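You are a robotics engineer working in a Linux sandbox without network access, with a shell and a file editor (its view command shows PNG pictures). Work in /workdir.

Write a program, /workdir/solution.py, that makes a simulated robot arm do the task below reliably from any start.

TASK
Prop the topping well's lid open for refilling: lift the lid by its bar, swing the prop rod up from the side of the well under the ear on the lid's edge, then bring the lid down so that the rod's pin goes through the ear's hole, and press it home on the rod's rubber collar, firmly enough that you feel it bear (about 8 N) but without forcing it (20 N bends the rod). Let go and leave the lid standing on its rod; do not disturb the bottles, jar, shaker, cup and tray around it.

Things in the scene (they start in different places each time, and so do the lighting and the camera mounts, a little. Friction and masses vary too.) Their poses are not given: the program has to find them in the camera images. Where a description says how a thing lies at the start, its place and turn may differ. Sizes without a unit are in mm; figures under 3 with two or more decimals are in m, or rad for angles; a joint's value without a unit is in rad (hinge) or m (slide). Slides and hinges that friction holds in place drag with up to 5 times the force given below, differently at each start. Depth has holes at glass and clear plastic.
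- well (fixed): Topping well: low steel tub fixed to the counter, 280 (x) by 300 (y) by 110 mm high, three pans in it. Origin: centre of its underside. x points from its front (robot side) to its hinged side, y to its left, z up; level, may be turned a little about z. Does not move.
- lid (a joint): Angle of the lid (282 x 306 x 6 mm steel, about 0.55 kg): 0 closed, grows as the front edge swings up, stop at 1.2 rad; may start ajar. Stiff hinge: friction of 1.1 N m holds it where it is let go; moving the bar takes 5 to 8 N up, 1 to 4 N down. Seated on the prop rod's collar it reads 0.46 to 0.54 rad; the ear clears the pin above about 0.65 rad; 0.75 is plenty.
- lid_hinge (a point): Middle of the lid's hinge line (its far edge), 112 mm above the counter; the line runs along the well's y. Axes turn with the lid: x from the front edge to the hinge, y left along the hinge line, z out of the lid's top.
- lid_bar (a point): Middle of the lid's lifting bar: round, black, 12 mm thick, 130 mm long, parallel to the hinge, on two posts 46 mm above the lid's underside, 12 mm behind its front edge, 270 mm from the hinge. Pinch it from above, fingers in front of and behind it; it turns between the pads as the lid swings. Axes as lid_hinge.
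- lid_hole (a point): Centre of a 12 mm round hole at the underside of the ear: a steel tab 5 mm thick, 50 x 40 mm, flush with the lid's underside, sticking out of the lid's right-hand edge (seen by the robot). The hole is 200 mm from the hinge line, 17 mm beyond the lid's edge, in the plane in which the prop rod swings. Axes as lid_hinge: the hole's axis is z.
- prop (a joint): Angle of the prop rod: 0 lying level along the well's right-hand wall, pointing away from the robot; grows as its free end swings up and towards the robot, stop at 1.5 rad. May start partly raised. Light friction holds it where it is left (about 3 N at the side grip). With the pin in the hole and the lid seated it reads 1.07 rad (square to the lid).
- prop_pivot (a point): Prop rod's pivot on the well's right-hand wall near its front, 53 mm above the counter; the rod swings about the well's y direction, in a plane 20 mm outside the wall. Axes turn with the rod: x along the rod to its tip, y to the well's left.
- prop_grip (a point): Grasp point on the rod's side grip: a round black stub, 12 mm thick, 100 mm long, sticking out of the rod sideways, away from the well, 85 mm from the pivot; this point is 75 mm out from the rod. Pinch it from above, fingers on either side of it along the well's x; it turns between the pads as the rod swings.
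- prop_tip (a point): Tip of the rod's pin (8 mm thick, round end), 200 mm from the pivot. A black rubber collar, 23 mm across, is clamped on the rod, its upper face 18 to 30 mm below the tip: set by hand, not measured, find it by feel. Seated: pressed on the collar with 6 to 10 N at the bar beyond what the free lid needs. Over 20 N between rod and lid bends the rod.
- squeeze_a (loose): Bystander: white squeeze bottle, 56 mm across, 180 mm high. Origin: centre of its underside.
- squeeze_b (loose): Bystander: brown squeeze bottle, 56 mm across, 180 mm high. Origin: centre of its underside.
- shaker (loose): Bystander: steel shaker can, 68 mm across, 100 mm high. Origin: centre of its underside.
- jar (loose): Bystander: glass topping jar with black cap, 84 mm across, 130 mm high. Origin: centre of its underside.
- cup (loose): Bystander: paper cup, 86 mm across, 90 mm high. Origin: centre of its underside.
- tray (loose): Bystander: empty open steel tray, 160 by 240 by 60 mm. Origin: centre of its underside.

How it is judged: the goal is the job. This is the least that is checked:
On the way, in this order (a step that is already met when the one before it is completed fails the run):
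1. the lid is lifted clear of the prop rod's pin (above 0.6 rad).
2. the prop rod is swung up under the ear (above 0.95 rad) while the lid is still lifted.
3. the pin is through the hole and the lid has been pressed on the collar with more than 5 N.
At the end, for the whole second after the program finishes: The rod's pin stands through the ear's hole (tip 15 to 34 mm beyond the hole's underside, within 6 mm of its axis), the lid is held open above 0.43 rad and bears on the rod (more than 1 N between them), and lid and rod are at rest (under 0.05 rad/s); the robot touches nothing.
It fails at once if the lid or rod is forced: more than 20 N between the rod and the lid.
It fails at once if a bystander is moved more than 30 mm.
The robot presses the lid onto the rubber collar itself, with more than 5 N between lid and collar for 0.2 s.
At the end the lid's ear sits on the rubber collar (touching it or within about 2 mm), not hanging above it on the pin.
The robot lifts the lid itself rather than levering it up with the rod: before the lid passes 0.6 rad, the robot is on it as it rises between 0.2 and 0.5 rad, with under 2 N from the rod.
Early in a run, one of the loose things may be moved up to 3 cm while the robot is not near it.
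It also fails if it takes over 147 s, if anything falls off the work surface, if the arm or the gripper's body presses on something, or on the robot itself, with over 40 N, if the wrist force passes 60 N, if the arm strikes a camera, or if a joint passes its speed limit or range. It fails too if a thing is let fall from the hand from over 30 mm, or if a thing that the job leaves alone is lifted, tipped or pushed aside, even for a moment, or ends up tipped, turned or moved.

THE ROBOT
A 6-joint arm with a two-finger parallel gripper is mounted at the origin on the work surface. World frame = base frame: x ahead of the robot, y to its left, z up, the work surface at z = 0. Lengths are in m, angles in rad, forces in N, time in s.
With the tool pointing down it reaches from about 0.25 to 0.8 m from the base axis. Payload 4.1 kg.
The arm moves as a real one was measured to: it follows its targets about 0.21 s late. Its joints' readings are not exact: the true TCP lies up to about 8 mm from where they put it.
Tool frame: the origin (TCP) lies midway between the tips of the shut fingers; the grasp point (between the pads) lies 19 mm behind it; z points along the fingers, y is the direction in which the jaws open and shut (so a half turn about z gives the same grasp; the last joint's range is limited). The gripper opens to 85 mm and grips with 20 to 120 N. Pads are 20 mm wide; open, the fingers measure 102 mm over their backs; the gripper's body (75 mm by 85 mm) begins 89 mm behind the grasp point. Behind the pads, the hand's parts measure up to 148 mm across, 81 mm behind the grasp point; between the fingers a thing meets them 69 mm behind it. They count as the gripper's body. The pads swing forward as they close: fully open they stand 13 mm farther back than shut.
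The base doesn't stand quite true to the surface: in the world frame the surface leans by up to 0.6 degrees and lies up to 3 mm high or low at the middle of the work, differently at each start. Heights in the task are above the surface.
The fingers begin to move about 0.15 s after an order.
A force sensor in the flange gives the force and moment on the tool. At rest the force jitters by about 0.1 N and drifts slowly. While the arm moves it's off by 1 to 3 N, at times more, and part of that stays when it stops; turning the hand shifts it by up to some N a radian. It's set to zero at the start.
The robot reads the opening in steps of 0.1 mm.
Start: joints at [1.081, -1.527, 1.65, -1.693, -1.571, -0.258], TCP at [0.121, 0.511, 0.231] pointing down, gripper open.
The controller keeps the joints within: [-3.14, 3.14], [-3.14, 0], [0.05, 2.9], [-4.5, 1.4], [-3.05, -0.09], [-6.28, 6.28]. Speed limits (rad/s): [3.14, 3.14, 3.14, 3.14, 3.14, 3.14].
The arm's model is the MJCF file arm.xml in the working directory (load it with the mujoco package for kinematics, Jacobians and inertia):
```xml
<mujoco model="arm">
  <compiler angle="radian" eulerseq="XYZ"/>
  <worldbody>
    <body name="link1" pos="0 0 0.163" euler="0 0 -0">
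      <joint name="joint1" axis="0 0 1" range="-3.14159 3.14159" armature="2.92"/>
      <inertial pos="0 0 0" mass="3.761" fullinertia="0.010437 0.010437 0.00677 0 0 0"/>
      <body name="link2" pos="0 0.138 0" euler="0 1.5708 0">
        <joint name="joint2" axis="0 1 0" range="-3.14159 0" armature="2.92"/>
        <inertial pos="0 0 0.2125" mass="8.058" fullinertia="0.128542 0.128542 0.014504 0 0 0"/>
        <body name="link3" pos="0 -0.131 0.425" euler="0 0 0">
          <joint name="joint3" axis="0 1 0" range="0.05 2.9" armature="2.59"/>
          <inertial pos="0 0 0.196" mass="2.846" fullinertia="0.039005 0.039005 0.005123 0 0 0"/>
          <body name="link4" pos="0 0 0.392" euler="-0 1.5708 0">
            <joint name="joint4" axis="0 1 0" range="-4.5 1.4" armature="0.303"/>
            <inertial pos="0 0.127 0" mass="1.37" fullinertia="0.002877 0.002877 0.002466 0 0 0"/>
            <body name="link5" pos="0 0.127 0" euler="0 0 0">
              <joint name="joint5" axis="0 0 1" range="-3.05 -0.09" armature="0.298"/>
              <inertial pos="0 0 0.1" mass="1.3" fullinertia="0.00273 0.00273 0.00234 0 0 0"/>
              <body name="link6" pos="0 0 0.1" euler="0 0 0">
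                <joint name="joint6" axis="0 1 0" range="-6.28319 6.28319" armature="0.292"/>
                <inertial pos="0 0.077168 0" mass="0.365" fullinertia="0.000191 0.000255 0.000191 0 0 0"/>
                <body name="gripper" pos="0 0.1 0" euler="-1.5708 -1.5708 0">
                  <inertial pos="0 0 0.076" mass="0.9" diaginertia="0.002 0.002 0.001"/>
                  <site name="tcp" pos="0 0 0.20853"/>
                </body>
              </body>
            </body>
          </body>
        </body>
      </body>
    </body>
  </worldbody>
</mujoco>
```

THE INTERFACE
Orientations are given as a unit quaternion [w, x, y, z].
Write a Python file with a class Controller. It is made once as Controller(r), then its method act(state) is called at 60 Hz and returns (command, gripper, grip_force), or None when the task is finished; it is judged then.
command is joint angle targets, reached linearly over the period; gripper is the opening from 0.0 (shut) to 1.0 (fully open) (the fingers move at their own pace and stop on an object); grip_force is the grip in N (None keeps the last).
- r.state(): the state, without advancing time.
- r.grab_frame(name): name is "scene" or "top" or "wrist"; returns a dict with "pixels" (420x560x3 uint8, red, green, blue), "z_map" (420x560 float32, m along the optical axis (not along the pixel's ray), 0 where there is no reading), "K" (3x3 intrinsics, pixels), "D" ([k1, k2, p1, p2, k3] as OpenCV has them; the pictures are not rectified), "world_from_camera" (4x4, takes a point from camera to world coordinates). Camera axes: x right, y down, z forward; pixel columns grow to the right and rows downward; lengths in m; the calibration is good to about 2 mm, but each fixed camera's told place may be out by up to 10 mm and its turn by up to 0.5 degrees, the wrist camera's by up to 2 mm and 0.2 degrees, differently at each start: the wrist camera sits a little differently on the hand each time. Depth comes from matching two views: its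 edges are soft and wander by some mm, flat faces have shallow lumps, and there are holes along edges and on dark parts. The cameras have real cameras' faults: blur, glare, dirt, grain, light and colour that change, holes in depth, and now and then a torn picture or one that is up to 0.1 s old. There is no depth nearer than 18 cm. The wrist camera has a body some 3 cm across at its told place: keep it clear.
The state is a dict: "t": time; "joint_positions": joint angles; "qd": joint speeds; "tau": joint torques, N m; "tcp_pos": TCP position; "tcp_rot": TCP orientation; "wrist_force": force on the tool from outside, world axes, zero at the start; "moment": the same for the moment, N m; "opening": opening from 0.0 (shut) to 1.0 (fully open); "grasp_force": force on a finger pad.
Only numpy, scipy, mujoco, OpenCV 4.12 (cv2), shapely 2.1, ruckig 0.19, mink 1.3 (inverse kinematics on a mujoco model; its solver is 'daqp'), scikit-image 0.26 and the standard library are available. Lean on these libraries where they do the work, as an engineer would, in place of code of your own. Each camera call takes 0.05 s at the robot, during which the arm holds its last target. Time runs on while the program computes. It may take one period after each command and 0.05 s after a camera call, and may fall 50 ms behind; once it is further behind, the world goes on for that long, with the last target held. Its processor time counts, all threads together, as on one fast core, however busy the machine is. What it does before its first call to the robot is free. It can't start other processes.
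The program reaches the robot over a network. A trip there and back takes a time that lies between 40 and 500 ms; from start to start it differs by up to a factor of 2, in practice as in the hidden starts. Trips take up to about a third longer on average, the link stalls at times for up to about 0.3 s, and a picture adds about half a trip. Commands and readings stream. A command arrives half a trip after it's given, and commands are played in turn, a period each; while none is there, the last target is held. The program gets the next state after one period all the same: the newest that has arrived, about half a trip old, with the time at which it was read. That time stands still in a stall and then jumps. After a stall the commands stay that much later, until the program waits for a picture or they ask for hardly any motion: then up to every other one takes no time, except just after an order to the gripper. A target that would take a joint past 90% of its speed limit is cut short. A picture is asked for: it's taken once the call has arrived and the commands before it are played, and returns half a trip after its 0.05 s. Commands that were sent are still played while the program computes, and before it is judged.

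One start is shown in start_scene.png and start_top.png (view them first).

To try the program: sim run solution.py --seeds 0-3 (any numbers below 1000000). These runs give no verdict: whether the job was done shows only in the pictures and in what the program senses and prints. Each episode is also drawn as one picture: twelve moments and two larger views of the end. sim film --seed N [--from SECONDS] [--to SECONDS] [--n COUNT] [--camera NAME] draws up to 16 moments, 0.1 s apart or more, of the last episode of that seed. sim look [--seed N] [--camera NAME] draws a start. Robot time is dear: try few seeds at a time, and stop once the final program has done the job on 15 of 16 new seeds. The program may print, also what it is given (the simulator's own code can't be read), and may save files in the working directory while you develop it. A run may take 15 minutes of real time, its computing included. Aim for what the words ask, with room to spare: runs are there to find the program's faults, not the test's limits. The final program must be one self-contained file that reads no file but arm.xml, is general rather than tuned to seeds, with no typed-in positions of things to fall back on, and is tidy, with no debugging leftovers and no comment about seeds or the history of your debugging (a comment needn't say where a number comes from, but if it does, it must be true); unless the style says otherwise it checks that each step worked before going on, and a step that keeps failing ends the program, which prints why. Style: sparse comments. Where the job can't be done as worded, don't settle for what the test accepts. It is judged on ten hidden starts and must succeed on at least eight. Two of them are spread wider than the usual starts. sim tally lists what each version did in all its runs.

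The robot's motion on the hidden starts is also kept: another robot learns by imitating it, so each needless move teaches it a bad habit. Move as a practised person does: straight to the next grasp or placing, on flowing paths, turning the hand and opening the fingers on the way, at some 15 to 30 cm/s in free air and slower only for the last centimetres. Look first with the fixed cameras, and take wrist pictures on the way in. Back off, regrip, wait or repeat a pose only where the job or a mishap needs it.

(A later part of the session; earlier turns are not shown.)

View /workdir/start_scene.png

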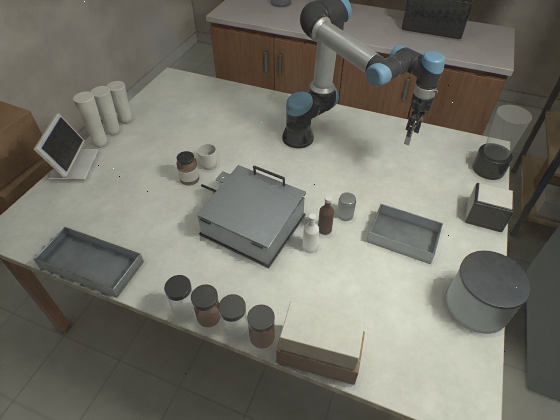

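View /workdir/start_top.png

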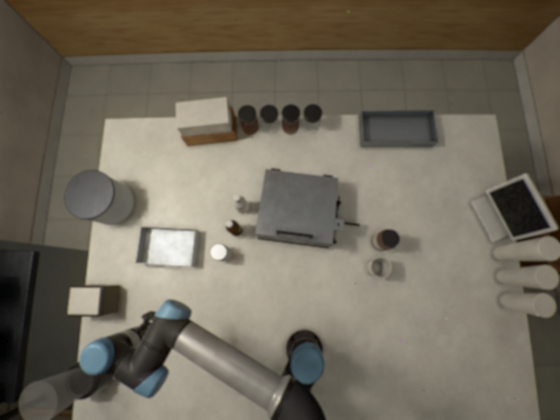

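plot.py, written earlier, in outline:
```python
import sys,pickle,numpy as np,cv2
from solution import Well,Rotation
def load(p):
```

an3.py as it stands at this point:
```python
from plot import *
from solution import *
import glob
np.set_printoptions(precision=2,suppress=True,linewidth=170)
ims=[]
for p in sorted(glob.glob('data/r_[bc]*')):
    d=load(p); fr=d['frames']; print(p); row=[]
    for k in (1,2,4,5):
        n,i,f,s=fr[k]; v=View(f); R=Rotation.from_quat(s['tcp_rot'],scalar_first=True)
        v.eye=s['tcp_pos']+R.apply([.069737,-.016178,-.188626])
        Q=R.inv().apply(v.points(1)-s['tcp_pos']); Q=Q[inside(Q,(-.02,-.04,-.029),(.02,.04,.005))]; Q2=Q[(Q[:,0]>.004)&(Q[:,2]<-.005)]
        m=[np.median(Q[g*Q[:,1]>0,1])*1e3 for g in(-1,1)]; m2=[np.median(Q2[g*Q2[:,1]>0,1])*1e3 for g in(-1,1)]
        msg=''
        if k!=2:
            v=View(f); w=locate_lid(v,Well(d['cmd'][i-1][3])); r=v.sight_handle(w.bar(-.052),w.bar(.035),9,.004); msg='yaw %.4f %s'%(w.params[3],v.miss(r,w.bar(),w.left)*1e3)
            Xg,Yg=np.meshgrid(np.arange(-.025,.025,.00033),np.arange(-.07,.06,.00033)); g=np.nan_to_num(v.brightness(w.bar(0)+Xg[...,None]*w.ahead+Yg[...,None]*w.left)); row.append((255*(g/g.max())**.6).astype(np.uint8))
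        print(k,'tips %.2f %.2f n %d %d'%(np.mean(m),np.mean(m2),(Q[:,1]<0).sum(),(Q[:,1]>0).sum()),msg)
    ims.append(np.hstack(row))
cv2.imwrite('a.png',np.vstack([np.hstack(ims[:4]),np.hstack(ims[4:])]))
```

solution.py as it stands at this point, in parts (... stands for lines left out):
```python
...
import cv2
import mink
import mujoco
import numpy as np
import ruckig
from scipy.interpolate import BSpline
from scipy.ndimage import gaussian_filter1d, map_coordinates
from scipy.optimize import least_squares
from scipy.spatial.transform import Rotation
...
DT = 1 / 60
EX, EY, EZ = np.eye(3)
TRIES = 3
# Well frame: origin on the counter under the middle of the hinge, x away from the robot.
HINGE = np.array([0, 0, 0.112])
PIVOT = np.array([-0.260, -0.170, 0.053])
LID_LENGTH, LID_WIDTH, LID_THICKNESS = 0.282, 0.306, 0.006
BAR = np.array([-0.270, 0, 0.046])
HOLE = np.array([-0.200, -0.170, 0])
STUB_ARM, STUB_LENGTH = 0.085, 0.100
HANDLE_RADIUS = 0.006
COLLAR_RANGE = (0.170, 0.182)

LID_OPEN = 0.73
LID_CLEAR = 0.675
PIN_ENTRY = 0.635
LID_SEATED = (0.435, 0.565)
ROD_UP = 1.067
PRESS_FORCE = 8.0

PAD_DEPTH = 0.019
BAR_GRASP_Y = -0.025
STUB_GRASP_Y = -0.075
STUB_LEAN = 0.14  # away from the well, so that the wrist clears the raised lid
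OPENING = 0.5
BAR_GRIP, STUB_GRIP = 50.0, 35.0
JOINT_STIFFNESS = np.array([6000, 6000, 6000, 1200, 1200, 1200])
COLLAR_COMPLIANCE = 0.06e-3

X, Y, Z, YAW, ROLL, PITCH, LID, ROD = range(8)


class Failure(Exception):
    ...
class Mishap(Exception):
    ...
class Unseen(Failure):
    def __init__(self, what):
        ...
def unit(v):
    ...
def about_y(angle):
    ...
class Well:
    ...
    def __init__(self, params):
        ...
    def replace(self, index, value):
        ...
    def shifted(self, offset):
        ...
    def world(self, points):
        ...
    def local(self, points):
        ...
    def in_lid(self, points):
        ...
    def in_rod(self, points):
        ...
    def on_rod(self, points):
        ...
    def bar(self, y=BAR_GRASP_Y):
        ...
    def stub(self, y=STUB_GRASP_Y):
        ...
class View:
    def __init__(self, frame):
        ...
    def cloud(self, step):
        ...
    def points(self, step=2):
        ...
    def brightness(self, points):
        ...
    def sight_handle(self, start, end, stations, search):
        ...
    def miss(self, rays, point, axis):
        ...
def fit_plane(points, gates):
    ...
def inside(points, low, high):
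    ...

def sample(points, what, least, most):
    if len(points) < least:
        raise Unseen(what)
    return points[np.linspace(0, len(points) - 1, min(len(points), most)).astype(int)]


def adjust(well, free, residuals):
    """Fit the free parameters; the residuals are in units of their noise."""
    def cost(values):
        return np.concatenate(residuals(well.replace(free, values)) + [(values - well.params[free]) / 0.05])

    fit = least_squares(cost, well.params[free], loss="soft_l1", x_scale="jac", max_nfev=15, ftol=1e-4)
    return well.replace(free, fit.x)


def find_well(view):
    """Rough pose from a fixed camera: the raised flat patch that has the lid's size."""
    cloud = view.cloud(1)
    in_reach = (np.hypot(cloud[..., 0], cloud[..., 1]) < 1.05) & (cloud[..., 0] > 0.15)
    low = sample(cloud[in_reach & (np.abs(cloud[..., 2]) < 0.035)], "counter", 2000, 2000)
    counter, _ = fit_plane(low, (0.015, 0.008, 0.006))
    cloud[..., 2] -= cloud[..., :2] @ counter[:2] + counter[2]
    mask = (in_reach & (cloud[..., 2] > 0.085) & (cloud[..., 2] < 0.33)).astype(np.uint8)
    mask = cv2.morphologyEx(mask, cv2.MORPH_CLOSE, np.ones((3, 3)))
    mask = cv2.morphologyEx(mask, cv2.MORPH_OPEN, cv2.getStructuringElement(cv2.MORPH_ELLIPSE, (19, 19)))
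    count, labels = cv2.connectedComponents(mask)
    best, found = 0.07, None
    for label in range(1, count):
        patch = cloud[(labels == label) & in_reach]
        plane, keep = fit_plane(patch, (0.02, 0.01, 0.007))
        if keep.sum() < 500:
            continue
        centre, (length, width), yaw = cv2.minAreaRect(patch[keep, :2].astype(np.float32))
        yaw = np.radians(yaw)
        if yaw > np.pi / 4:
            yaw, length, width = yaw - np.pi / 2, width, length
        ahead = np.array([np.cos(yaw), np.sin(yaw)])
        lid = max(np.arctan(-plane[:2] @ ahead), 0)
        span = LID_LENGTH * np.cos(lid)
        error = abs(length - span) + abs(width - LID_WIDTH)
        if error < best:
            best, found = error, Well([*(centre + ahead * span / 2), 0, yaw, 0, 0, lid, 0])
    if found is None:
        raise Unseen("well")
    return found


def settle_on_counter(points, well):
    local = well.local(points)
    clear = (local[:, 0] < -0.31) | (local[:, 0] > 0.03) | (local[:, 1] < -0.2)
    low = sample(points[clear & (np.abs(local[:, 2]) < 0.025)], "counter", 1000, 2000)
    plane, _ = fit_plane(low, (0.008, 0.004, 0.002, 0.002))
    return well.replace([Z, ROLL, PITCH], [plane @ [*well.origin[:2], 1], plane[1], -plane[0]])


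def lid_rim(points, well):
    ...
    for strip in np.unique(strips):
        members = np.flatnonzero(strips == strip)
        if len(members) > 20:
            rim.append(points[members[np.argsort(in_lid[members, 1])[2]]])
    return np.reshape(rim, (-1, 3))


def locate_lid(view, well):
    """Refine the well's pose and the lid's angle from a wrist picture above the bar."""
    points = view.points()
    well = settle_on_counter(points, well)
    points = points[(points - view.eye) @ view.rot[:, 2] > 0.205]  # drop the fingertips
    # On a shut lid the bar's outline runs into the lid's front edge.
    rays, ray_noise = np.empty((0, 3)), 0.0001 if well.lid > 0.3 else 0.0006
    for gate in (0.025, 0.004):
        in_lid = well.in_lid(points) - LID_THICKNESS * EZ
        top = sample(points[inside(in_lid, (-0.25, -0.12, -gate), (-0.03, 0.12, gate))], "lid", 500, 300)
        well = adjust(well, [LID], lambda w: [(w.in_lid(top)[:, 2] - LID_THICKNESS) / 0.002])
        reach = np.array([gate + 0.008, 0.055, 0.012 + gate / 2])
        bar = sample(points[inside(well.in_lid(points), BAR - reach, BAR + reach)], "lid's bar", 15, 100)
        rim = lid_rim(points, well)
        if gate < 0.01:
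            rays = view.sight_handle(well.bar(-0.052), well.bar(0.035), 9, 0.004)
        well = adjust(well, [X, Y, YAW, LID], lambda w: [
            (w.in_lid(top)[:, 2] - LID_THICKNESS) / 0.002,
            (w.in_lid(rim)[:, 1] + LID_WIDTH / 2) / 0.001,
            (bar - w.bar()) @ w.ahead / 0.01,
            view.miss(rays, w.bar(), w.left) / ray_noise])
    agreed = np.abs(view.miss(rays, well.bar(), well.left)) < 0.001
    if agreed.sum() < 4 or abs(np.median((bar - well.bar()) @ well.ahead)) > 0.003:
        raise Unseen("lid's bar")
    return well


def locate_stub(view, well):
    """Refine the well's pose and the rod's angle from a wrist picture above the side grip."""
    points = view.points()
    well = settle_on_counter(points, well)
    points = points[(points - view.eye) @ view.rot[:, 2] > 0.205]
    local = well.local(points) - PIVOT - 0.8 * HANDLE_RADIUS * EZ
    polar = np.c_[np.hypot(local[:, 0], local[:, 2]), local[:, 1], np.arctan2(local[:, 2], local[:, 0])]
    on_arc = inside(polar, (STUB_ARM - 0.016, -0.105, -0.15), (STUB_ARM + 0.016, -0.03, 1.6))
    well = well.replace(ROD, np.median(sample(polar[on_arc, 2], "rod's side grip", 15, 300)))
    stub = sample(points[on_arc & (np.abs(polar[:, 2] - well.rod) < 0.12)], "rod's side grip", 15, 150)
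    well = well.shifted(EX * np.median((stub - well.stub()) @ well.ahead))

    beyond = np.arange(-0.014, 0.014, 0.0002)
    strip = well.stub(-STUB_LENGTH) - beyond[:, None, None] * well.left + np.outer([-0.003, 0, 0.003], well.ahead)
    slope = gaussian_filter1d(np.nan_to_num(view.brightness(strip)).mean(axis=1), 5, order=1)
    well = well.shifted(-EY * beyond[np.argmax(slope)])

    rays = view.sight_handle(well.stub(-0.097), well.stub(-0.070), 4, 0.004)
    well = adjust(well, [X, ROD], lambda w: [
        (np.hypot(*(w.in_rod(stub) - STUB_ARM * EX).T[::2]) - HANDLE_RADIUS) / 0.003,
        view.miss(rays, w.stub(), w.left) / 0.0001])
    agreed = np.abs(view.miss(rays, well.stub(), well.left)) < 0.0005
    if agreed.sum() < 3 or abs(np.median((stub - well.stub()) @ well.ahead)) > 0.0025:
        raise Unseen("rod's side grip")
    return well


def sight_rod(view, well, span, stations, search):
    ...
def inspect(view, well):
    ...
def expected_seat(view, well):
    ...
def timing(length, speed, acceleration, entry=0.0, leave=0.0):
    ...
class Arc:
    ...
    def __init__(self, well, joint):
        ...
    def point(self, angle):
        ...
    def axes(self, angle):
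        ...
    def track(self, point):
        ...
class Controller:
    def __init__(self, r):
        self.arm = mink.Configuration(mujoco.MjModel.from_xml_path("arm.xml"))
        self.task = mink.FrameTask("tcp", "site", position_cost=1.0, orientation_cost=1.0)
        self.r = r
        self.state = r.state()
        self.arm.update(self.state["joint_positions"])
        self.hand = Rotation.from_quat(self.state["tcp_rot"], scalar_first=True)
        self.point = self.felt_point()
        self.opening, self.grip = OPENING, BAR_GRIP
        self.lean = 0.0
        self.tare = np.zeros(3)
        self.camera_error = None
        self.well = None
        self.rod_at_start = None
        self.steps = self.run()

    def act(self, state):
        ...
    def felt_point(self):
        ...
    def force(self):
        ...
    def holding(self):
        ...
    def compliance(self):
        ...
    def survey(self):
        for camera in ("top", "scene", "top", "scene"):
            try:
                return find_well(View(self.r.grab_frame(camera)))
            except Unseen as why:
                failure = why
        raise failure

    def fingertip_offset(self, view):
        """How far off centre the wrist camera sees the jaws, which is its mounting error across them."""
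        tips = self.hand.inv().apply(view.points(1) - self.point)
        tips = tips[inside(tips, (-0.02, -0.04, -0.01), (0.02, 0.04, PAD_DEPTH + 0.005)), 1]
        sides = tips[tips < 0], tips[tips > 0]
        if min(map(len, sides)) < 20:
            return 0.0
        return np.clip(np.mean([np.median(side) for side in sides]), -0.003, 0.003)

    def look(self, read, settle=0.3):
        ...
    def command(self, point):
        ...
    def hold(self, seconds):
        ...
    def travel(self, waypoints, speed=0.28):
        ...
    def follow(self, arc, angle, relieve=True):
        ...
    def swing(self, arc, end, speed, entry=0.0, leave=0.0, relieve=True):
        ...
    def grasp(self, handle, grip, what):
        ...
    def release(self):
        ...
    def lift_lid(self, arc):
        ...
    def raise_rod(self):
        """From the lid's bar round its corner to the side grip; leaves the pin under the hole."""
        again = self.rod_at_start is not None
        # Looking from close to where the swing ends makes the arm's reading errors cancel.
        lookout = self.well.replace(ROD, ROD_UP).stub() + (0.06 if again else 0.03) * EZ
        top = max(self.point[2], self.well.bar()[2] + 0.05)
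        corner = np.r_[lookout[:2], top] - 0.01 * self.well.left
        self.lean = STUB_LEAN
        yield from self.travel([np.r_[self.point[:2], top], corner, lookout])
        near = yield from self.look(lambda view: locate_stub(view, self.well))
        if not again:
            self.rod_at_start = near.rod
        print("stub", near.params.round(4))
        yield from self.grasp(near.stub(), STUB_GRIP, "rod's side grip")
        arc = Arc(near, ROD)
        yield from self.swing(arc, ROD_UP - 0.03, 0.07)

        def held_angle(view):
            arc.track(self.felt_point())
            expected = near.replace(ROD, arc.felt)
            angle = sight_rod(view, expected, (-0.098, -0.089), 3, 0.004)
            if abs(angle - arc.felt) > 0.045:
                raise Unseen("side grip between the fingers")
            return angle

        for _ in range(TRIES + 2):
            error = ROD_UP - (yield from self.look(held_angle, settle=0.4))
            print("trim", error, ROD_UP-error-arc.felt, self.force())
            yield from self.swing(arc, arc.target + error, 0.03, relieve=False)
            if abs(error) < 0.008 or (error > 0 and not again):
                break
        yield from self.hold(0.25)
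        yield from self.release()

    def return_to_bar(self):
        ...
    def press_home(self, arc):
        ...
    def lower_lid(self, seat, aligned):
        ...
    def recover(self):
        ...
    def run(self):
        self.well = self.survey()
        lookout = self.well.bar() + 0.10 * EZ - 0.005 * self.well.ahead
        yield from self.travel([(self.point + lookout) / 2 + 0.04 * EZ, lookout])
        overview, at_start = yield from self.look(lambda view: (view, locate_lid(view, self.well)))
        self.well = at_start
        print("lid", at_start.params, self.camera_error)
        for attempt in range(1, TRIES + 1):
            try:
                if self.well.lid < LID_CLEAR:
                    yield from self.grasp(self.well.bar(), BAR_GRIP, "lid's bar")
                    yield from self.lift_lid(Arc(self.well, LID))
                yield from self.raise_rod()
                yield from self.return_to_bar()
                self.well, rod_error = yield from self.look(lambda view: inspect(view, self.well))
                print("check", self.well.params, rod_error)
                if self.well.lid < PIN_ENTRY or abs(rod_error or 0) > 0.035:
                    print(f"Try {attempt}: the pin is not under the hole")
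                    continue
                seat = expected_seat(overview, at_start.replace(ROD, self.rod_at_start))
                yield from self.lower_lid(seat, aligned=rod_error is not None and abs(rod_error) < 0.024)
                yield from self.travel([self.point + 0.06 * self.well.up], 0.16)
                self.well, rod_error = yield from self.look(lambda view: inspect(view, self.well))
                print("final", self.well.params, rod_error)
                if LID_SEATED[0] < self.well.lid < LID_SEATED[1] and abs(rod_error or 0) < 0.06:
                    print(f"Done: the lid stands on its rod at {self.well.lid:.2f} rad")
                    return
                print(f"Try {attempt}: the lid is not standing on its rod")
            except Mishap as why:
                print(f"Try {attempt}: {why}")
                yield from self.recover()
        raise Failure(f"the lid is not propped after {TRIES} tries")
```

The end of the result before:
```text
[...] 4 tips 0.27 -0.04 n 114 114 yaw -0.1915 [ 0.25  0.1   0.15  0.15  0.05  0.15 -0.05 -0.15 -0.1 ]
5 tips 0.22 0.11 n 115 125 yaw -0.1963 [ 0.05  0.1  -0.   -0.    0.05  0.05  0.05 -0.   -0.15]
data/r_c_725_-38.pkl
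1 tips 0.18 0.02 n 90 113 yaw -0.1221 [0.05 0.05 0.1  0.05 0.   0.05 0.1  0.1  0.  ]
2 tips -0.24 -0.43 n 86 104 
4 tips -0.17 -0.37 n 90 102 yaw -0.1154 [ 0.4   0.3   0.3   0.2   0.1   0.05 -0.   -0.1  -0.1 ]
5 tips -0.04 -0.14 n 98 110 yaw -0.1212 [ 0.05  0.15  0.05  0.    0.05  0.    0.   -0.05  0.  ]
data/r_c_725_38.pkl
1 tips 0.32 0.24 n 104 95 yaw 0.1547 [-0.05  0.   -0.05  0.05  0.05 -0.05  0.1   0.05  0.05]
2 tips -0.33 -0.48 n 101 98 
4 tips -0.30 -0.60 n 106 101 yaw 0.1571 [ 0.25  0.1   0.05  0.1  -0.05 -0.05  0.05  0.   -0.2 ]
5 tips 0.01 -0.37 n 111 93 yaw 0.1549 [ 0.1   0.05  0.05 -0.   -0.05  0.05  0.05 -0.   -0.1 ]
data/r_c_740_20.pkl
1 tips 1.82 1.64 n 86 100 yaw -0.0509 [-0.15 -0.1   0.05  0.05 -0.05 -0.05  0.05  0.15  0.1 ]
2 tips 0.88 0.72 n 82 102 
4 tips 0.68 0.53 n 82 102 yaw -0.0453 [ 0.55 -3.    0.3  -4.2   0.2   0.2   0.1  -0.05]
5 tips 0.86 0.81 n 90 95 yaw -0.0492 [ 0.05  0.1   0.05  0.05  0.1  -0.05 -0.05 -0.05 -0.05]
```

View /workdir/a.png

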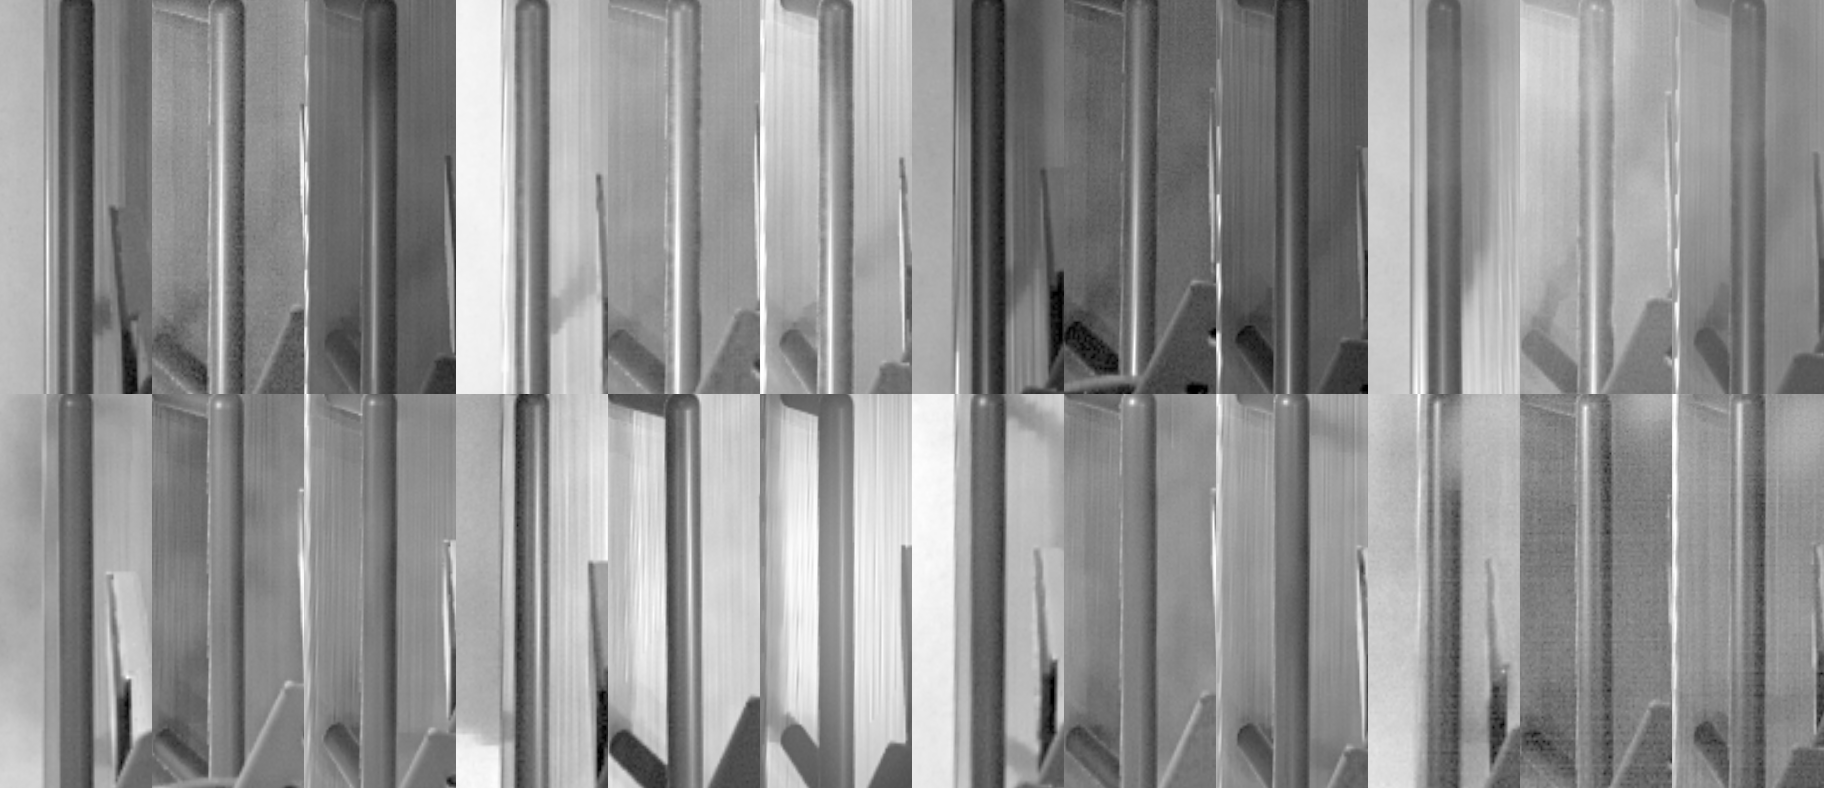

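```bash
cd /workdir; python - <<'E'
s=open('solution.py').read()
def rep(a,b):
    global s
    assert a in s,a
    s=s.replace(a,b)
a=s.index('def locate_lid(view'); b=s.index('def locate_stub')
s=s[:a]+'''def locate_lid(view, well):
    """Refine the well's pose and the lid's angle from a wrist picture above the bar."""
    def residuals(w):
        return [(w.in_lid(top)[:, 2] - LID_THICKNESS) / TS,
                (w.in_lid(rim)[:, 1] + LID_WIDTH / 2) / RS,
                (bar - w.bar()) @ w.ahead / 0.01]

    points = view.points()
    well = settle_on_counter(points, well)
    points = points[(points - view.eye) @ view.rot[:, 2] > FINGERTIP_RANGE]
    for gate in (0.025, 0.004):
        in_lid = well.in_lid(points) - LID_THICKNESS * EZ
        top = sample(points[inside(in_lid, (-0.25, -0.14, -gate), (-0.03, 0.12, gate))], "lid", 500, 600)
        well = adjust(well, [LID], lambda w: [(w.in_lid(top)[:, 2] - LID_THICKNESS) / 0.002])
        reach = np.array([gate + 0.008, 0.055, 0.012 + gate / 2])
        bar = sample(points[inside(well.in_lid(points), BAR - reach, BAR + reach)], "lid's bar", 15, 100)
        rim = lid_rim(points, well)
        well = adjust(well, [X, Y, YAW, LID], residuals)
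    if abs(np.median((bar - well.bar()) @ well.ahead)) > 0.003:
        raise Unseen("lid's bar")
    # The bar's outline is sharper than its depth, but can fade against the steel.
    rays = view.sight_handle(well.bar(-0.052), well.bar(0.035), 9, 0.003)
    if len(rays) >= 5 and RAY:
        misses = view.miss(rays, well.bar(), well.left)
        rays = rays[np.abs(misses - np.median(misses)) < 0.001]
        well = adjust(well, [X, Y, YAW, LID], lambda w: [*residuals(w), view.miss(rays, w.bar(), w.left) / RAY])
    return well


'''+s[b:]
rep("view.rot[:, 2] > 0.205]","view.rot[:, 2] > FINGERTIP_RANGE]")
rep("JOINT_STIFFNESS =","FINGERTIP_RANGE = 0.205  # nearer depth readings are the fingers\nJAWS_IN_CAMERA = 0.0164  # camera x of the jaws' middle when the wrist camera sits as told\nJOINT_STIFFNESS =")
rep("max_nfev=15, ftol=1e-4","max_nfev=30, ftol=1e-6")
a=s.index('    def fingertip_offset'); b=s.index('    # Motion')
s=s[:a]+'''    def look(self, read):
        yield from self.hold(0.3)
        for _ in range(TRIES + 1):
            view = View(self.r.grab_frame("wrist"))
            self.state = self.r.state()
            if self.jaws is None:
                self.jaws = find_jaws(view)
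            view.eye = view.eye - (self.jaws - JAWS_IN_CAMERA) * view.rot[:, 0]
            try:
                return read(view)
            except Unseen as why:
                failure = why
        raise failure

'''+s[b:]
rep("def settle_on_counter",'''def find_jaws(view):
    """Camera x of the middle between the open fingertips; it shows how the wrist camera really sits."""
    in_camera = (view.points(1) - view.eye) @ view.rot - JAWS_IN_CAMERA * EX
    tips = in_camera[inside(in_camera, (-0.04, 0, 0.17), (0.04, 0.04, FINGERTIP_RANGE)), 0]
    sides = tips[tips < 0], tips[tips > 0]
    if min(map(len, sides)) < 20:
        return JAWS_IN_CAMERA
    return JAWS_IN_CAMERA + np.clip(np.mean([np.median(side) for side in sides]), -0.003, 0.003)


def settle_on_counter''')
rep("self.camera_error = None","self.jaws = None"); rep("self.camera_error)","self.jaws - JAWS_IN_CAMERA)")
rep(", settle=0.4","")
rep('''            arc.track(self.felt_point())
''','''            felt, across = self.felt_point(), view.rot[:, 0]
            # The grip moves with the hand, so the picture holds for where the hand has come to rest.
            view.eye = view.eye + ((felt - view.eye) @ across - self.jaws) * across
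            arc.track(felt)
''')
open('solution.py','w').write(s)
E
cat > an4.py <<'E'
from plot import *
from solution import *
import solution as S, glob, time
np.set_printoptions(precision=1,suppress=True,linewidth=170)
D=[load(p) for p in sorted(glob.glob('data/r_[bc]*'))]
for d in D: print(np.array([find_jaws(View(d['frames'][k][2]))-JAWS_IN_CAMERA for k in (1,2,4,5)])*1e3)
for S.TS,S.RS,S.RAY in [(.002,.001,0),(.002,.002,0),(.002,.001,.0001),(.002,.002,.0002),(.004,.002,.0001),(.002,.001,.0004)]:
    o=[];t=time.time()
    for d in D:
        fr=d['frames']; w1=locate_lid(View(fr[1][2]),find_well(View(fr[0][2]))); r=[]
        for k in (4,5):
            w,e=inspect(View(fr[k][2]),Well(d['cmd'][fr[k][1]-1][3])); r+=[(w.params[3]-w1.params[3]),e,w.lid]
        o.append(r+[w1.params[0]-w.params[0]])
    o=np.array(o,float)*1e3; print(S.TS,S.RS,S.RAY,(time.time()-t)/24); print(o.T)
E
python an4.py
```

```text
[-0.3 -0.9 -0.8 -0.9]
[0.8 0.8 0.9 1. ]
[0.8 0.4 0.8 0.9]
[1.2 1.2 1.  1.3]
[0.2 0.2 0.3 0.2]
[-0.1 -0.3 -0.1 -0.1]
[-0.4 -0.3 -0.3  0.1]
[1.  0.9 0.7 1. ]
Traceback (most recent call last):
  File "/workdir/an4.py", line 12, in <module>
    w,e=inspect(View(fr[k][2]),Well(d['cmd'][fr[k][1]-1][3])); r+=[(w.params[3]-w1.params[3]),e,w.lid]
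        ~~~~~~~^^^^^^^^^^^^^^^^^^^^^^^^^^^^^^^^^^^^^^^^^^^^^^
  File "/workdir/solution.py", line 322, in inspect
    well = locate_lid(view, well.replace(ROD, ROD_UP))
  File "/workdir/solution.py", line 274, in locate_lid
    raise Unseen("lid's bar")
solution.Unseen: cannot make out the lid's bar
```

```bash
cd /workdir; cat > an5.py <<'E'
from plot import *
from solution import *
import solution as S, glob, time
np.set_printoptions(precision=1,suppress=True,linewidth=170)
for p in sorted(glob.glob('data/r_[bc]*')):
    d=load(p); fr=d['frames']
    for k in (1,4,5):
        i=fr[k][1]; v=View(fr[k][2]); w=Well(d['cmd'][min(i+1,len(d['cmd'])-1)][3]); P=v.points(); P=P[(P-v.eye)@v.rot[:,2]>.205]
        reach=np.array([.012,.055,.014]); b=P[inside(w.in_lid(P),BAR-reach,BAR+reach)]; L=w.local(b)-w.local(w.bar(0))
        print(p[7:],k,len(b),np.percentile(L,[5,50,95],axis=0).T.ravel()*1e3, 'depth',((w.bar()-v.eye)@v.rot[:,2]).round(3))
E
python an5.py
```

```text
b_683_228.pkl 1 422 [ -4.7   0.    5.1 -49.8  -2.8  49.4  -0.4   5.    6.5] depth 0.273
b_683_228.pkl 4 354 [ -5.3   0.2   4.9 -50.9 -18.4  14.8   1.7   5.2   6.8] depth 0.246
b_683_228.pkl 5 469 [ -4.9   0.3   5.3 -51.2 -12.   33.4   2.    5.    6.7] depth 0.238
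b_721_-46.pkl 1 433 [ -6.1  -0.7   4.1 -49.9  -5.1  44.6   1.8   5.    6.6] depth 0.272
b_721_-46.pkl 4 398 [ -6.1  -0.5   4.1 -51.1 -18.   19.1   2.    4.8   6.4] depth 0.246
b_721_-46.pkl 5 528 [ -6.2  -0.6   4.2 -50.9 -10.7  36.7   1.4   4.9   6.5] depth 0.238
c_700_28.pkl 1 355 [ -6.6  -1.3   3.6 -49.5  -5.9  43.3   1.5   5.2   6.7] depth 0.276
c_700_28.pkl 4 320 [ -6.2  -0.8   4.1 -51.7 -24.3  10.1   0.7   3.8   5.4] depth 0.245
c_700_28.pkl 5 474 [ -6.4  -0.4   4.8 -51.4 -12.6  30.1   2.1   5.7   7.4] depth 0.24
c_712_-69.pkl 1 404 [ -6.   -0.4   4.  -50.3  -8.1  42.    1.9   5.2   6.7] depth 0.273
c_712_-69.pkl 4 381 [ -6.2  -0.8   3.9 -51.1 -19.7  15.6   2.5   5.    6.7] depth 0.246
c_712_-69.pkl 5 500 [ -6.3  -0.9   3.8 -49.8 -11.5  33.7   1.9   4.9   6.4] depth 0.238
c_719_125.pkl 1 430 [ -6.1  -0.9   4.3 -49.8  -3.7  48.2  -3.4   5.1   6.6] depth 0.275
c_719_125.pkl 4 345 [ -6.   -0.8   4.  -52.3 -19.6  12.3   3.1   6.    7.5] depth 0.246
c_719_125.pkl 5 469 [ -6.1  -0.7   4.3 -50.4 -15.   29.7   1.    4.9   6.6] depth 0.238
c_725_-38.pkl 1 393 [ -5.1   0.4   5.2 -49.4  -4.3  43.1   1.3   5.    6.4] depth 0.278
c_725_-38.pkl 4 359 [ -5.2   0.5   4.8 -51.8 -20.8  14.    3.9   6.5   8. ] depth 0.246
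c_725_-38.pkl 5 503 [ -5.2   0.1   5.1 -50.4 -10.3  32.8   1.6   4.6   5.9] depth 0.237
c_725_38.pkl 1 389 [ -5.6  -0.2   5.1 -50.2  -6.   42.9   1.3   4.9   6.4] depth 0.278
c_725_38.pkl 4 360 [ -5.4  -0.3   4.9 -52.  -20.9  13.2   2.8   5.7   7.2] depth 0.246
c_725_38.pkl 5 499 [ -5.8  -0.4   4.5 -51.  -10.6  33.5   1.3   4.6   6.2] depth 0.237
c_740_20.pkl 1 429 [ -7.5  -2.3   3.1 -50.4  -6.4  47.4   0.9   5.    6.7] depth 0.272
c_740_20.pkl 4 397 [ -8.   -2.6   2.6 -51.6 -20.6  17.2   2.8   5.7   7.4] depth 0.246
c_740_20.pkl 5 509 [ -7.5  -2.3   2.6 -50.7 -11.   33.5   1.9   5.2   6.7] depth 0.237
```

```bash
cd /workdir; python - <<'E'
s=open('solution.py').read()
a=s.index('def adjust'); b=s.index('def find_well')
s=s[:a]+'''def adjust(well, free, residuals):
    """Fit the free parameters; the residuals are in units of their noise, and outliers are damped."""
    def cost(change):
        errors = np.concatenate(residuals(well.replace(free, well.params[free] + change)))
        return np.r_[errors / (1 + errors ** 2) ** 0.35, change / 0.05]

    fit = least_squares(cost, np.zeros(len(free)), method="lm", ftol=1e-4)
    return well.replace(free, well.params[free] + fit.x)


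'''+s[b:]
open('solution.py','w').write(s)
E
python an4.py | tail -n +9
```

```text
Traceback (most recent call last):
  File "/workdir/an4.py", line 12, in <module>
    w,e=inspect(View(fr[k][2]),Well(d['cmd'][fr[k][1]-1][3])); r+=[(w.params[3]-w1.params[3]),e,w.lid]
        ~~~~~~~^^^^^^^^^^^^^^^^^^^^^^^^^^^^^^^^^^^^^^^^^^^^^^
  File "/workdir/solution.py", line 323, in inspect
    well = locate_lid(view, well.replace(ROD, ROD_UP))
  File "/workdir/solution.py", line 275, in locate_lid
    raise Unseen("lid's bar")
solution.Unseen: cannot make out the lid's bar
```

```bash
cd /workdir; cat > an6.py <<'E'
from plot import *
from solution import *
import solution as S, glob, time
np.set_printoptions(precision=4,suppress=True,linewidth=170)
S.TS,S.RS,S.RAY=.002,.001,0
ad=S.adjust
def a2(w,f,r):
    o=ad(w,f,r); print('  ',o.params,[(len(x),round(float(np.median(x)),2),round(float(np.median(abs(x))),2)) for x in r(o)]); return o
S.adjust=a2
for p in sorted(glob.glob('data/r_[bc]*'))[2:6]:
    d=load(p); fr=d['frames']; k=4
    w=Well(d['cmd'][fr[k][1]-1][3]); print(p,w.params)
    try: locate_lid(View(fr[k][2]),w)
    except Unseen: print('UNSEEN')
E
python an6.py
```

```text
data/r_c_700_28.pkl [ 0.7035  0.0376  0.0082 -0.096   0.0046 -0.0094  0.73    1.0296]
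   [ 0.7035  0.0376  0.0081 -0.096   0.004  -0.0099  0.7157  1.0296] [(600, -0.18, 0.38)]
   [ 0.7     0.0357  0.0081 -0.0965  0.004  -0.0099  0.7283  1.0296] [(600, -0.01, 0.23), (14, 0.03, 0.59), (100, 0.25, 0.29)]
   [ 0.7     0.0357  0.0081 -0.0965  0.004  -0.0099  0.7281  1.0296] [(600, 0.0, 0.21)]
   [ 0.6998  0.0357  0.0081 -0.0951  0.004  -0.0099  0.7284  1.0296] [(600, -0.0, 0.22), (15, 0.06, 0.57), (100, 0.24, 0.31)]
data/r_c_712_-69.pkl [ 0.7028 -0.0653  0.0055  0.1519 -0.0117 -0.0015  0.73    1.0234]
   [ 0.7028 -0.0653  0.0046  0.1519 -0.0118 -0.0021  0.7194  1.0234] [(600, -0.07, 0.25)]
   [ 0.7016 -0.0666  0.0046  0.1538 -0.0118 -0.0021  0.7243  1.0234] [(600, 0.0, 0.21), (15, 0.11, 0.58), (100, 0.08, 0.3)]
   [ 0.7016 -0.0666  0.0046  0.1538 -0.0118 -0.0021  0.724   1.0234] [(600, 0.01, 0.23)]
   [ 0.7016 -0.0666  0.0046  0.1536 -0.0118 -0.0021  0.724   1.0234] [(600, 0.01, 0.23), (14, -0.07, 0.58), (100, 0.05, 0.3)]
data/r_c_719_125.pkl [ 0.7288  0.1302  0.0063 -0.1934 -0.0022 -0.0064  0.73    1.031 ]
   [ 0.7288  0.1302  0.0045 -0.1934 -0.0034 -0.006   0.7247  1.031 ] [(600, 0.03, 0.24)]
   [ 0.7289  0.1274  0.0045 -0.1927 -0.0034 -0.006   0.7221  1.031 ] [(600, -0.0, 0.22), (14, -0.0, 0.57), (100, -0.06, 0.25)]
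   [ 0.7289  0.1274  0.0045 -0.1927 -0.0034 -0.006   0.7223  1.031 ] [(600, 0.01, 0.21)]
   [ 0.7287  0.1276  0.0045 -0.1911 -0.0034 -0.006   0.7223  1.031 ] [(600, 0.03, 0.22), (14, -0.1, 0.35), (100, -0.16, 0.27)]
data/r_c_725_-38.pkl [ 0.7287 -0.0295  0.0068 -0.1218  0.005  -0.014   0.73    1.0291]
   [ 0.7287 -0.0295  0.0054 -0.1218  0.0046 -0.014   0.7264  1.0291] [(600, 0.06, 0.25)]
   [ 0.7298 -0.0317  0.0054 -0.1218  0.0046 -0.014   0.7212  1.0291] [(600, -0.0, 0.23), (15, -0.03, 0.7), (100, -0.08, 0.27)]
   [ 0.7298 -0.0317  0.0054 -0.1218  0.0046 -0.014   0.7211  1.0291] [(600, 0.0, 0.21)]
   [ 0.7301 -0.0315  0.0054 -0.1216  0.0046 -0.014   0.7202  1.0291] [(600, -0.0, 0.22), (14, 0.0, 0.57), (100, -0.06, 0.26)]
```

```bash
cd /workdir; python - <<'E'
s=open('solution.py').read()
def rep(a,b):
    global s
    assert a in s,a
    s=s.replace(a,b)
rep('''        return [(w.in_lid(top)[:, 2] - LID_THICKNESS) / TS,
                (w.in_lid(rim)[:, 1] + LID_WIDTH / 2) / RS,
                (bar - w.bar()) @ w.ahead / 0.01]''','''        return [(w.in_lid(rim)[:, 1] + LID_WIDTH / 2) / RS,
                (bar - w.bar()) @ w.ahead / TS,
                ((bar - w.bar()) @ w.up - HANDLE_CROWN) / 0.002]''')
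rep('"lid", 500, 600)','"lid", 500, 300)'); rep('''"lid's bar", 15, 100)''','''"lid's bar", 15, 500)''')
rep("HANDLE_RADIUS = 0.006\n","HANDLE_RADIUS = 0.006\nHANDLE_CROWN = 0.005  # typical height of a handle's depth points above its axis\n")
rep("0.8 * HANDLE_RADIUS * EZ","HANDLE_CROWN * EZ")
rep('''    if abs(np.median((bar - well.bar()) @ well.ahead)) > 0.003:
''','''    if abs(np.median(well.in_lid(top)[:, 2]) - LID_THICKNESS) > 0.004:
''')
rep('''        raise Unseen("lid's bar")''','''        raise Unseen("lid")''')
open('solution.py','w').write(s)
E
sed -i 's/in \[(.002,.001,0).*/in [(.01,.001,0),(.01,.002,0),(.01,.001,.0001),(.01,.002,.0002),(.02,.001,.0002),(.02,.001,.0004)]:/' an4.py; python an4.py | tail -n +9
```

```text
0.01 0.001 0 0.054129948218663536
[[  7.6   5.6  16.3  13.2   2.8   2.1  10.7   7.3]
 [  0.9  13.5  75.3  17.8 -11.7 -12.    6.5   1.8]
 [747.1 744.7 716.4 725.6 732.4 732.7 730.  731.9]
 [  7.8   4.7   4.8  12.   -1.8  -0.2   6.1   4.5]
 [ -0.3  10.7  45.7  16.5 -15.7  -8.2  -1.6  -2.9]
 [499.7 507.9 501.  490.1 505.7 505.2 508.1 506.9]
 [ -0.4  -0.5  -1.8   0.5   1.1   1.3   0.3   0.4]]
0.01 0.002 0 0.05194610357284546
[[  1.5   3.3  11.3  11.3   0.1   5.8   8.7   5.7]
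 [ -8.9   7.6  59.7  12.7 -17.9 -10.8   2.4  -1.9]
 [747.1 744.7 716.4 725.5 732.4 732.7 730.  732. ]
 [  4.5   4.6   6.4  11.   -2.7  -0.1   4.9   2.3]
 [ -3.6  10.7  47.6  13.3 -17.7 -15.1  -3.9  -7.8]
 [499.7 507.9 501.  490.1 505.7 505.2 508.1 506.9]
 [ -0.5  -0.5  -1.9   0.5   1.1   1.2   0.3   0.3]]
0.01 0.001 0.0001 0.0548727015654246
[[  1.   -1.5   0.2   0.7   1.2   1.    0.2  -3.3]
 [ -8.9  -9.6  24.9  -7.3 -25.8 -34.6 -15.3 -24.7]
 [747.1 744.7 716.4 725.7 732.4 732.7 730.1 732. ]
 [  0.1   0.1   1.1  -1.2   0.2   0.7  -1.6  -1.7]
 [-14.1  -6.5  17.8 -10.2 -23.3 -21.3 -15.7 -18.3]
 [499.8 507.9 501.  490.2 505.7 505.2 508.1 506.9]
 [ -0.3  -0.3  -1.3  -0.2   1.1   1.1  -0.1   0.3]]
0.01 0.002 0.0002 0.05398881435394287
[[  0.6  -1.9  -0.3   0.2   1.2   0.8  -0.4  -2.7]
 [ -9.4 -10.9  24.1  -9.4 -24.6 -33.3 -16.8 -23.1]
 [747.1 744.7 716.4 725.6 732.4 732.7 730.  732. ]
 [  0.8  -0.    1.3  -0.5  -0.2  -0.3  -1.   -2.1]
 [-11.5  -7.2  18.8  -9.8 -23.3 -22.7 -14.4 -19. ]
 [499.7 507.9 501.  490.1 505.7 505.1 508.1 506.9]
 [ -0.3  -0.3  -1.3  -0.2   1.1   1.1  -0.    0.3]]
0.02 0.001 0.0002 0.05394599835077921
[[  1.9  -0.9   0.2   0.3   1.2   0.5   1.1  -1.8]
 [ -6.6  -6.8  26.4  -8.3 -23.5 -31.6 -13.9 -21.6]
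 [747.1 744.7 716.4 725.7 732.5 732.7 730.  732. ]
 [  1.2  -0.1   1.6  -0.6  -0.3  -0.   -0.   -1.1]
 [-10.8  -5.9  20.1  -8.8 -22.  -19.7 -12.1 -17.3]
 [499.8 507.9 501.  490.2 505.7 505.2 508.1 506.9]
 [ -0.3  -0.3  -1.3  -0.2   1.1   1.1  -0.    0.3]]
0.02 0.001 0.0004 0.05100518465042114
[[  4.6   1.8   8.2   3.9   1.1   1.2   5.    2.4]
 [ -3.9  -1.   49.2  -3.2 -18.3 -26.5  -7.3 -12.7]
 [747.1 744.7 716.4 725.7 732.4 732.7 730.  732. ]
 [  4.3   1.9   3.5   3.3  -1.1  -0.3   2.7   1.2]
 [ -6.9  -2.   27.8  -2.3 -19.  -17.4  -8.2 -13.7]
 [499.8 507.9 501.  490.1 505.7 505.2 508.1 506.9]
 [ -0.2  -0.3  -1.3  -0.1   1.1   1.1   0.1   0.3]]
```

```bash
cd /workdir; python - <<'E'
s=open('solution.py').read()
def rep(a,b):
    global s
    assert a in s,a
    s=s.replace(a,b)
rep("/ RS,","/ 0.001,"); rep("/ TS,","/ 0.02,"); rep(" and RAY:",":"); rep("/ RAY]","/ 0.00025]")
rep("def locate_lid(view, well):","def locate_lid(view, well, rough=False):")
rep("well = adjust(well, [X, Y, YAW, LID], residuals)","well = adjust(well, [X, Y, YAW, LID] if rough else [X, Y, LID], residuals)")
rep("(view, locate_lid(view, self.well))","(view, locate_lid(view, self.well, rough=True))")
rep("ROD_UP = 1.067","ROD_UP = 1.07\nROD_SURE, ROD_ASTRAY = 0.045, 0.08  # rod errors as seen from above the bar, which is only a coarse view")
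rep("abs(rod_error or 0) > 0.035","abs(rod_error or 0) > ROD_ASTRAY"); rep("abs(rod_error) < 0.024","abs(rod_error) < ROD_SURE"); rep("abs(rod_error or 0) < 0.06","abs(rod_error or 0) < ROD_ASTRAY")
open('solution.py','w').write(s)
E
cat > an7.py <<'E'
from plot import *
from solution import *
import glob
np.set_printoptions(precision=4,suppress=True,linewidth=170)
for p in sorted(glob.glob('data/r_*')):
    d=load(p); fr=[f[2] for f in d['frames']]; ks=(3,7,9) if '_a_' in p else (2,4,5)
    w=locate_lid(View(fr[1]),find_well(View(fr[0])),True); n=locate_stub(View(fr[ks[0]]),w)
    a,e=inspect(View(fr[ks[1]]),w.replace(LID,.73)); b,e2=inspect(View(fr[ks[2]]),a.replace(LID,.5))
    seat=expected_seat(View(fr[1]),w.replace(ROD,n.rod)); z=w.local(View(fr[0]).points(1)); z=z[inside(z,(-.4,-.5,.06),(.05,-.285,.3))]
    print(p[7:].ljust(16),np.array([w.params[3],a.params[3],b.params[3]]),np.array([w.lid,n.rod,e,e2,seat,b.lid,b.lid-seat]),'nearest bystander y',np.percentile(z[:,1],99.5).round(3))
E
python an7.py
```

```text
a_710_-84.pkl    [-0.1967 -0.192  -0.1949] [ 0.01    0.0229 -0.005  -0.0112  0.4869  0.4777 -0.0092] nearest bystander y -0.328
a_711_13.pkl     [0.0547 0.0551 0.0553] [ 0.002   0.1759 -0.0118 -0.0042  0.4879  0.4892  0.0014] nearest bystander y -0.327
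b_683_228.pkl    [0.2357 0.2379 0.2375] [ 0.0171  0.2402 -0.0102 -0.0134  0.5019  0.4997 -0.0022] nearest bystander y -0.334
b_721_-46.pkl    [-0.2276 -0.2283 -0.2276] [ 0.0686  0.1583 -0.0087 -0.0098  0.5099  0.5082 -0.0017] nearest bystander y -0.337
c_700_28.pkl     [-0.0974 -0.0976 -0.096 ] [ 0.0827 -0.0018  0.0215  0.0185  0.5059  0.5009 -0.005 ] nearest bystander y -0.345
c_712_-69.pkl    [0.15   0.1509 0.15  ] [ 0.0924  0.0201 -0.0097 -0.0101  0.4929  0.4899 -0.0029] nearest bystander y -0.32
c_719_125.pkl    [-0.1957 -0.1941 -0.1964] [ 0.039   0.057  -0.0248 -0.0253  0.5059  0.5058 -0.0001] nearest bystander y -0.335
c_725_-38.pkl    [-0.1211 -0.1198 -0.1214] [ 0.0674  0.1303 -0.0322 -0.0229  0.5029  0.5055  0.0026] nearest bystander y -0.337
c_725_38.pkl     [0.1545 0.1558 0.1549] [ 0.0639  0.1135 -0.0171 -0.016   0.5089  0.5081 -0.0008] nearest bystander y -0.344
c_740_20.pkl     [-0.0492 -0.0488 -0.0499] [ 0.0161  0.1099 -0.019  -0.0199  0.5069  0.507   0.0001] nearest bystander y -0.337
```

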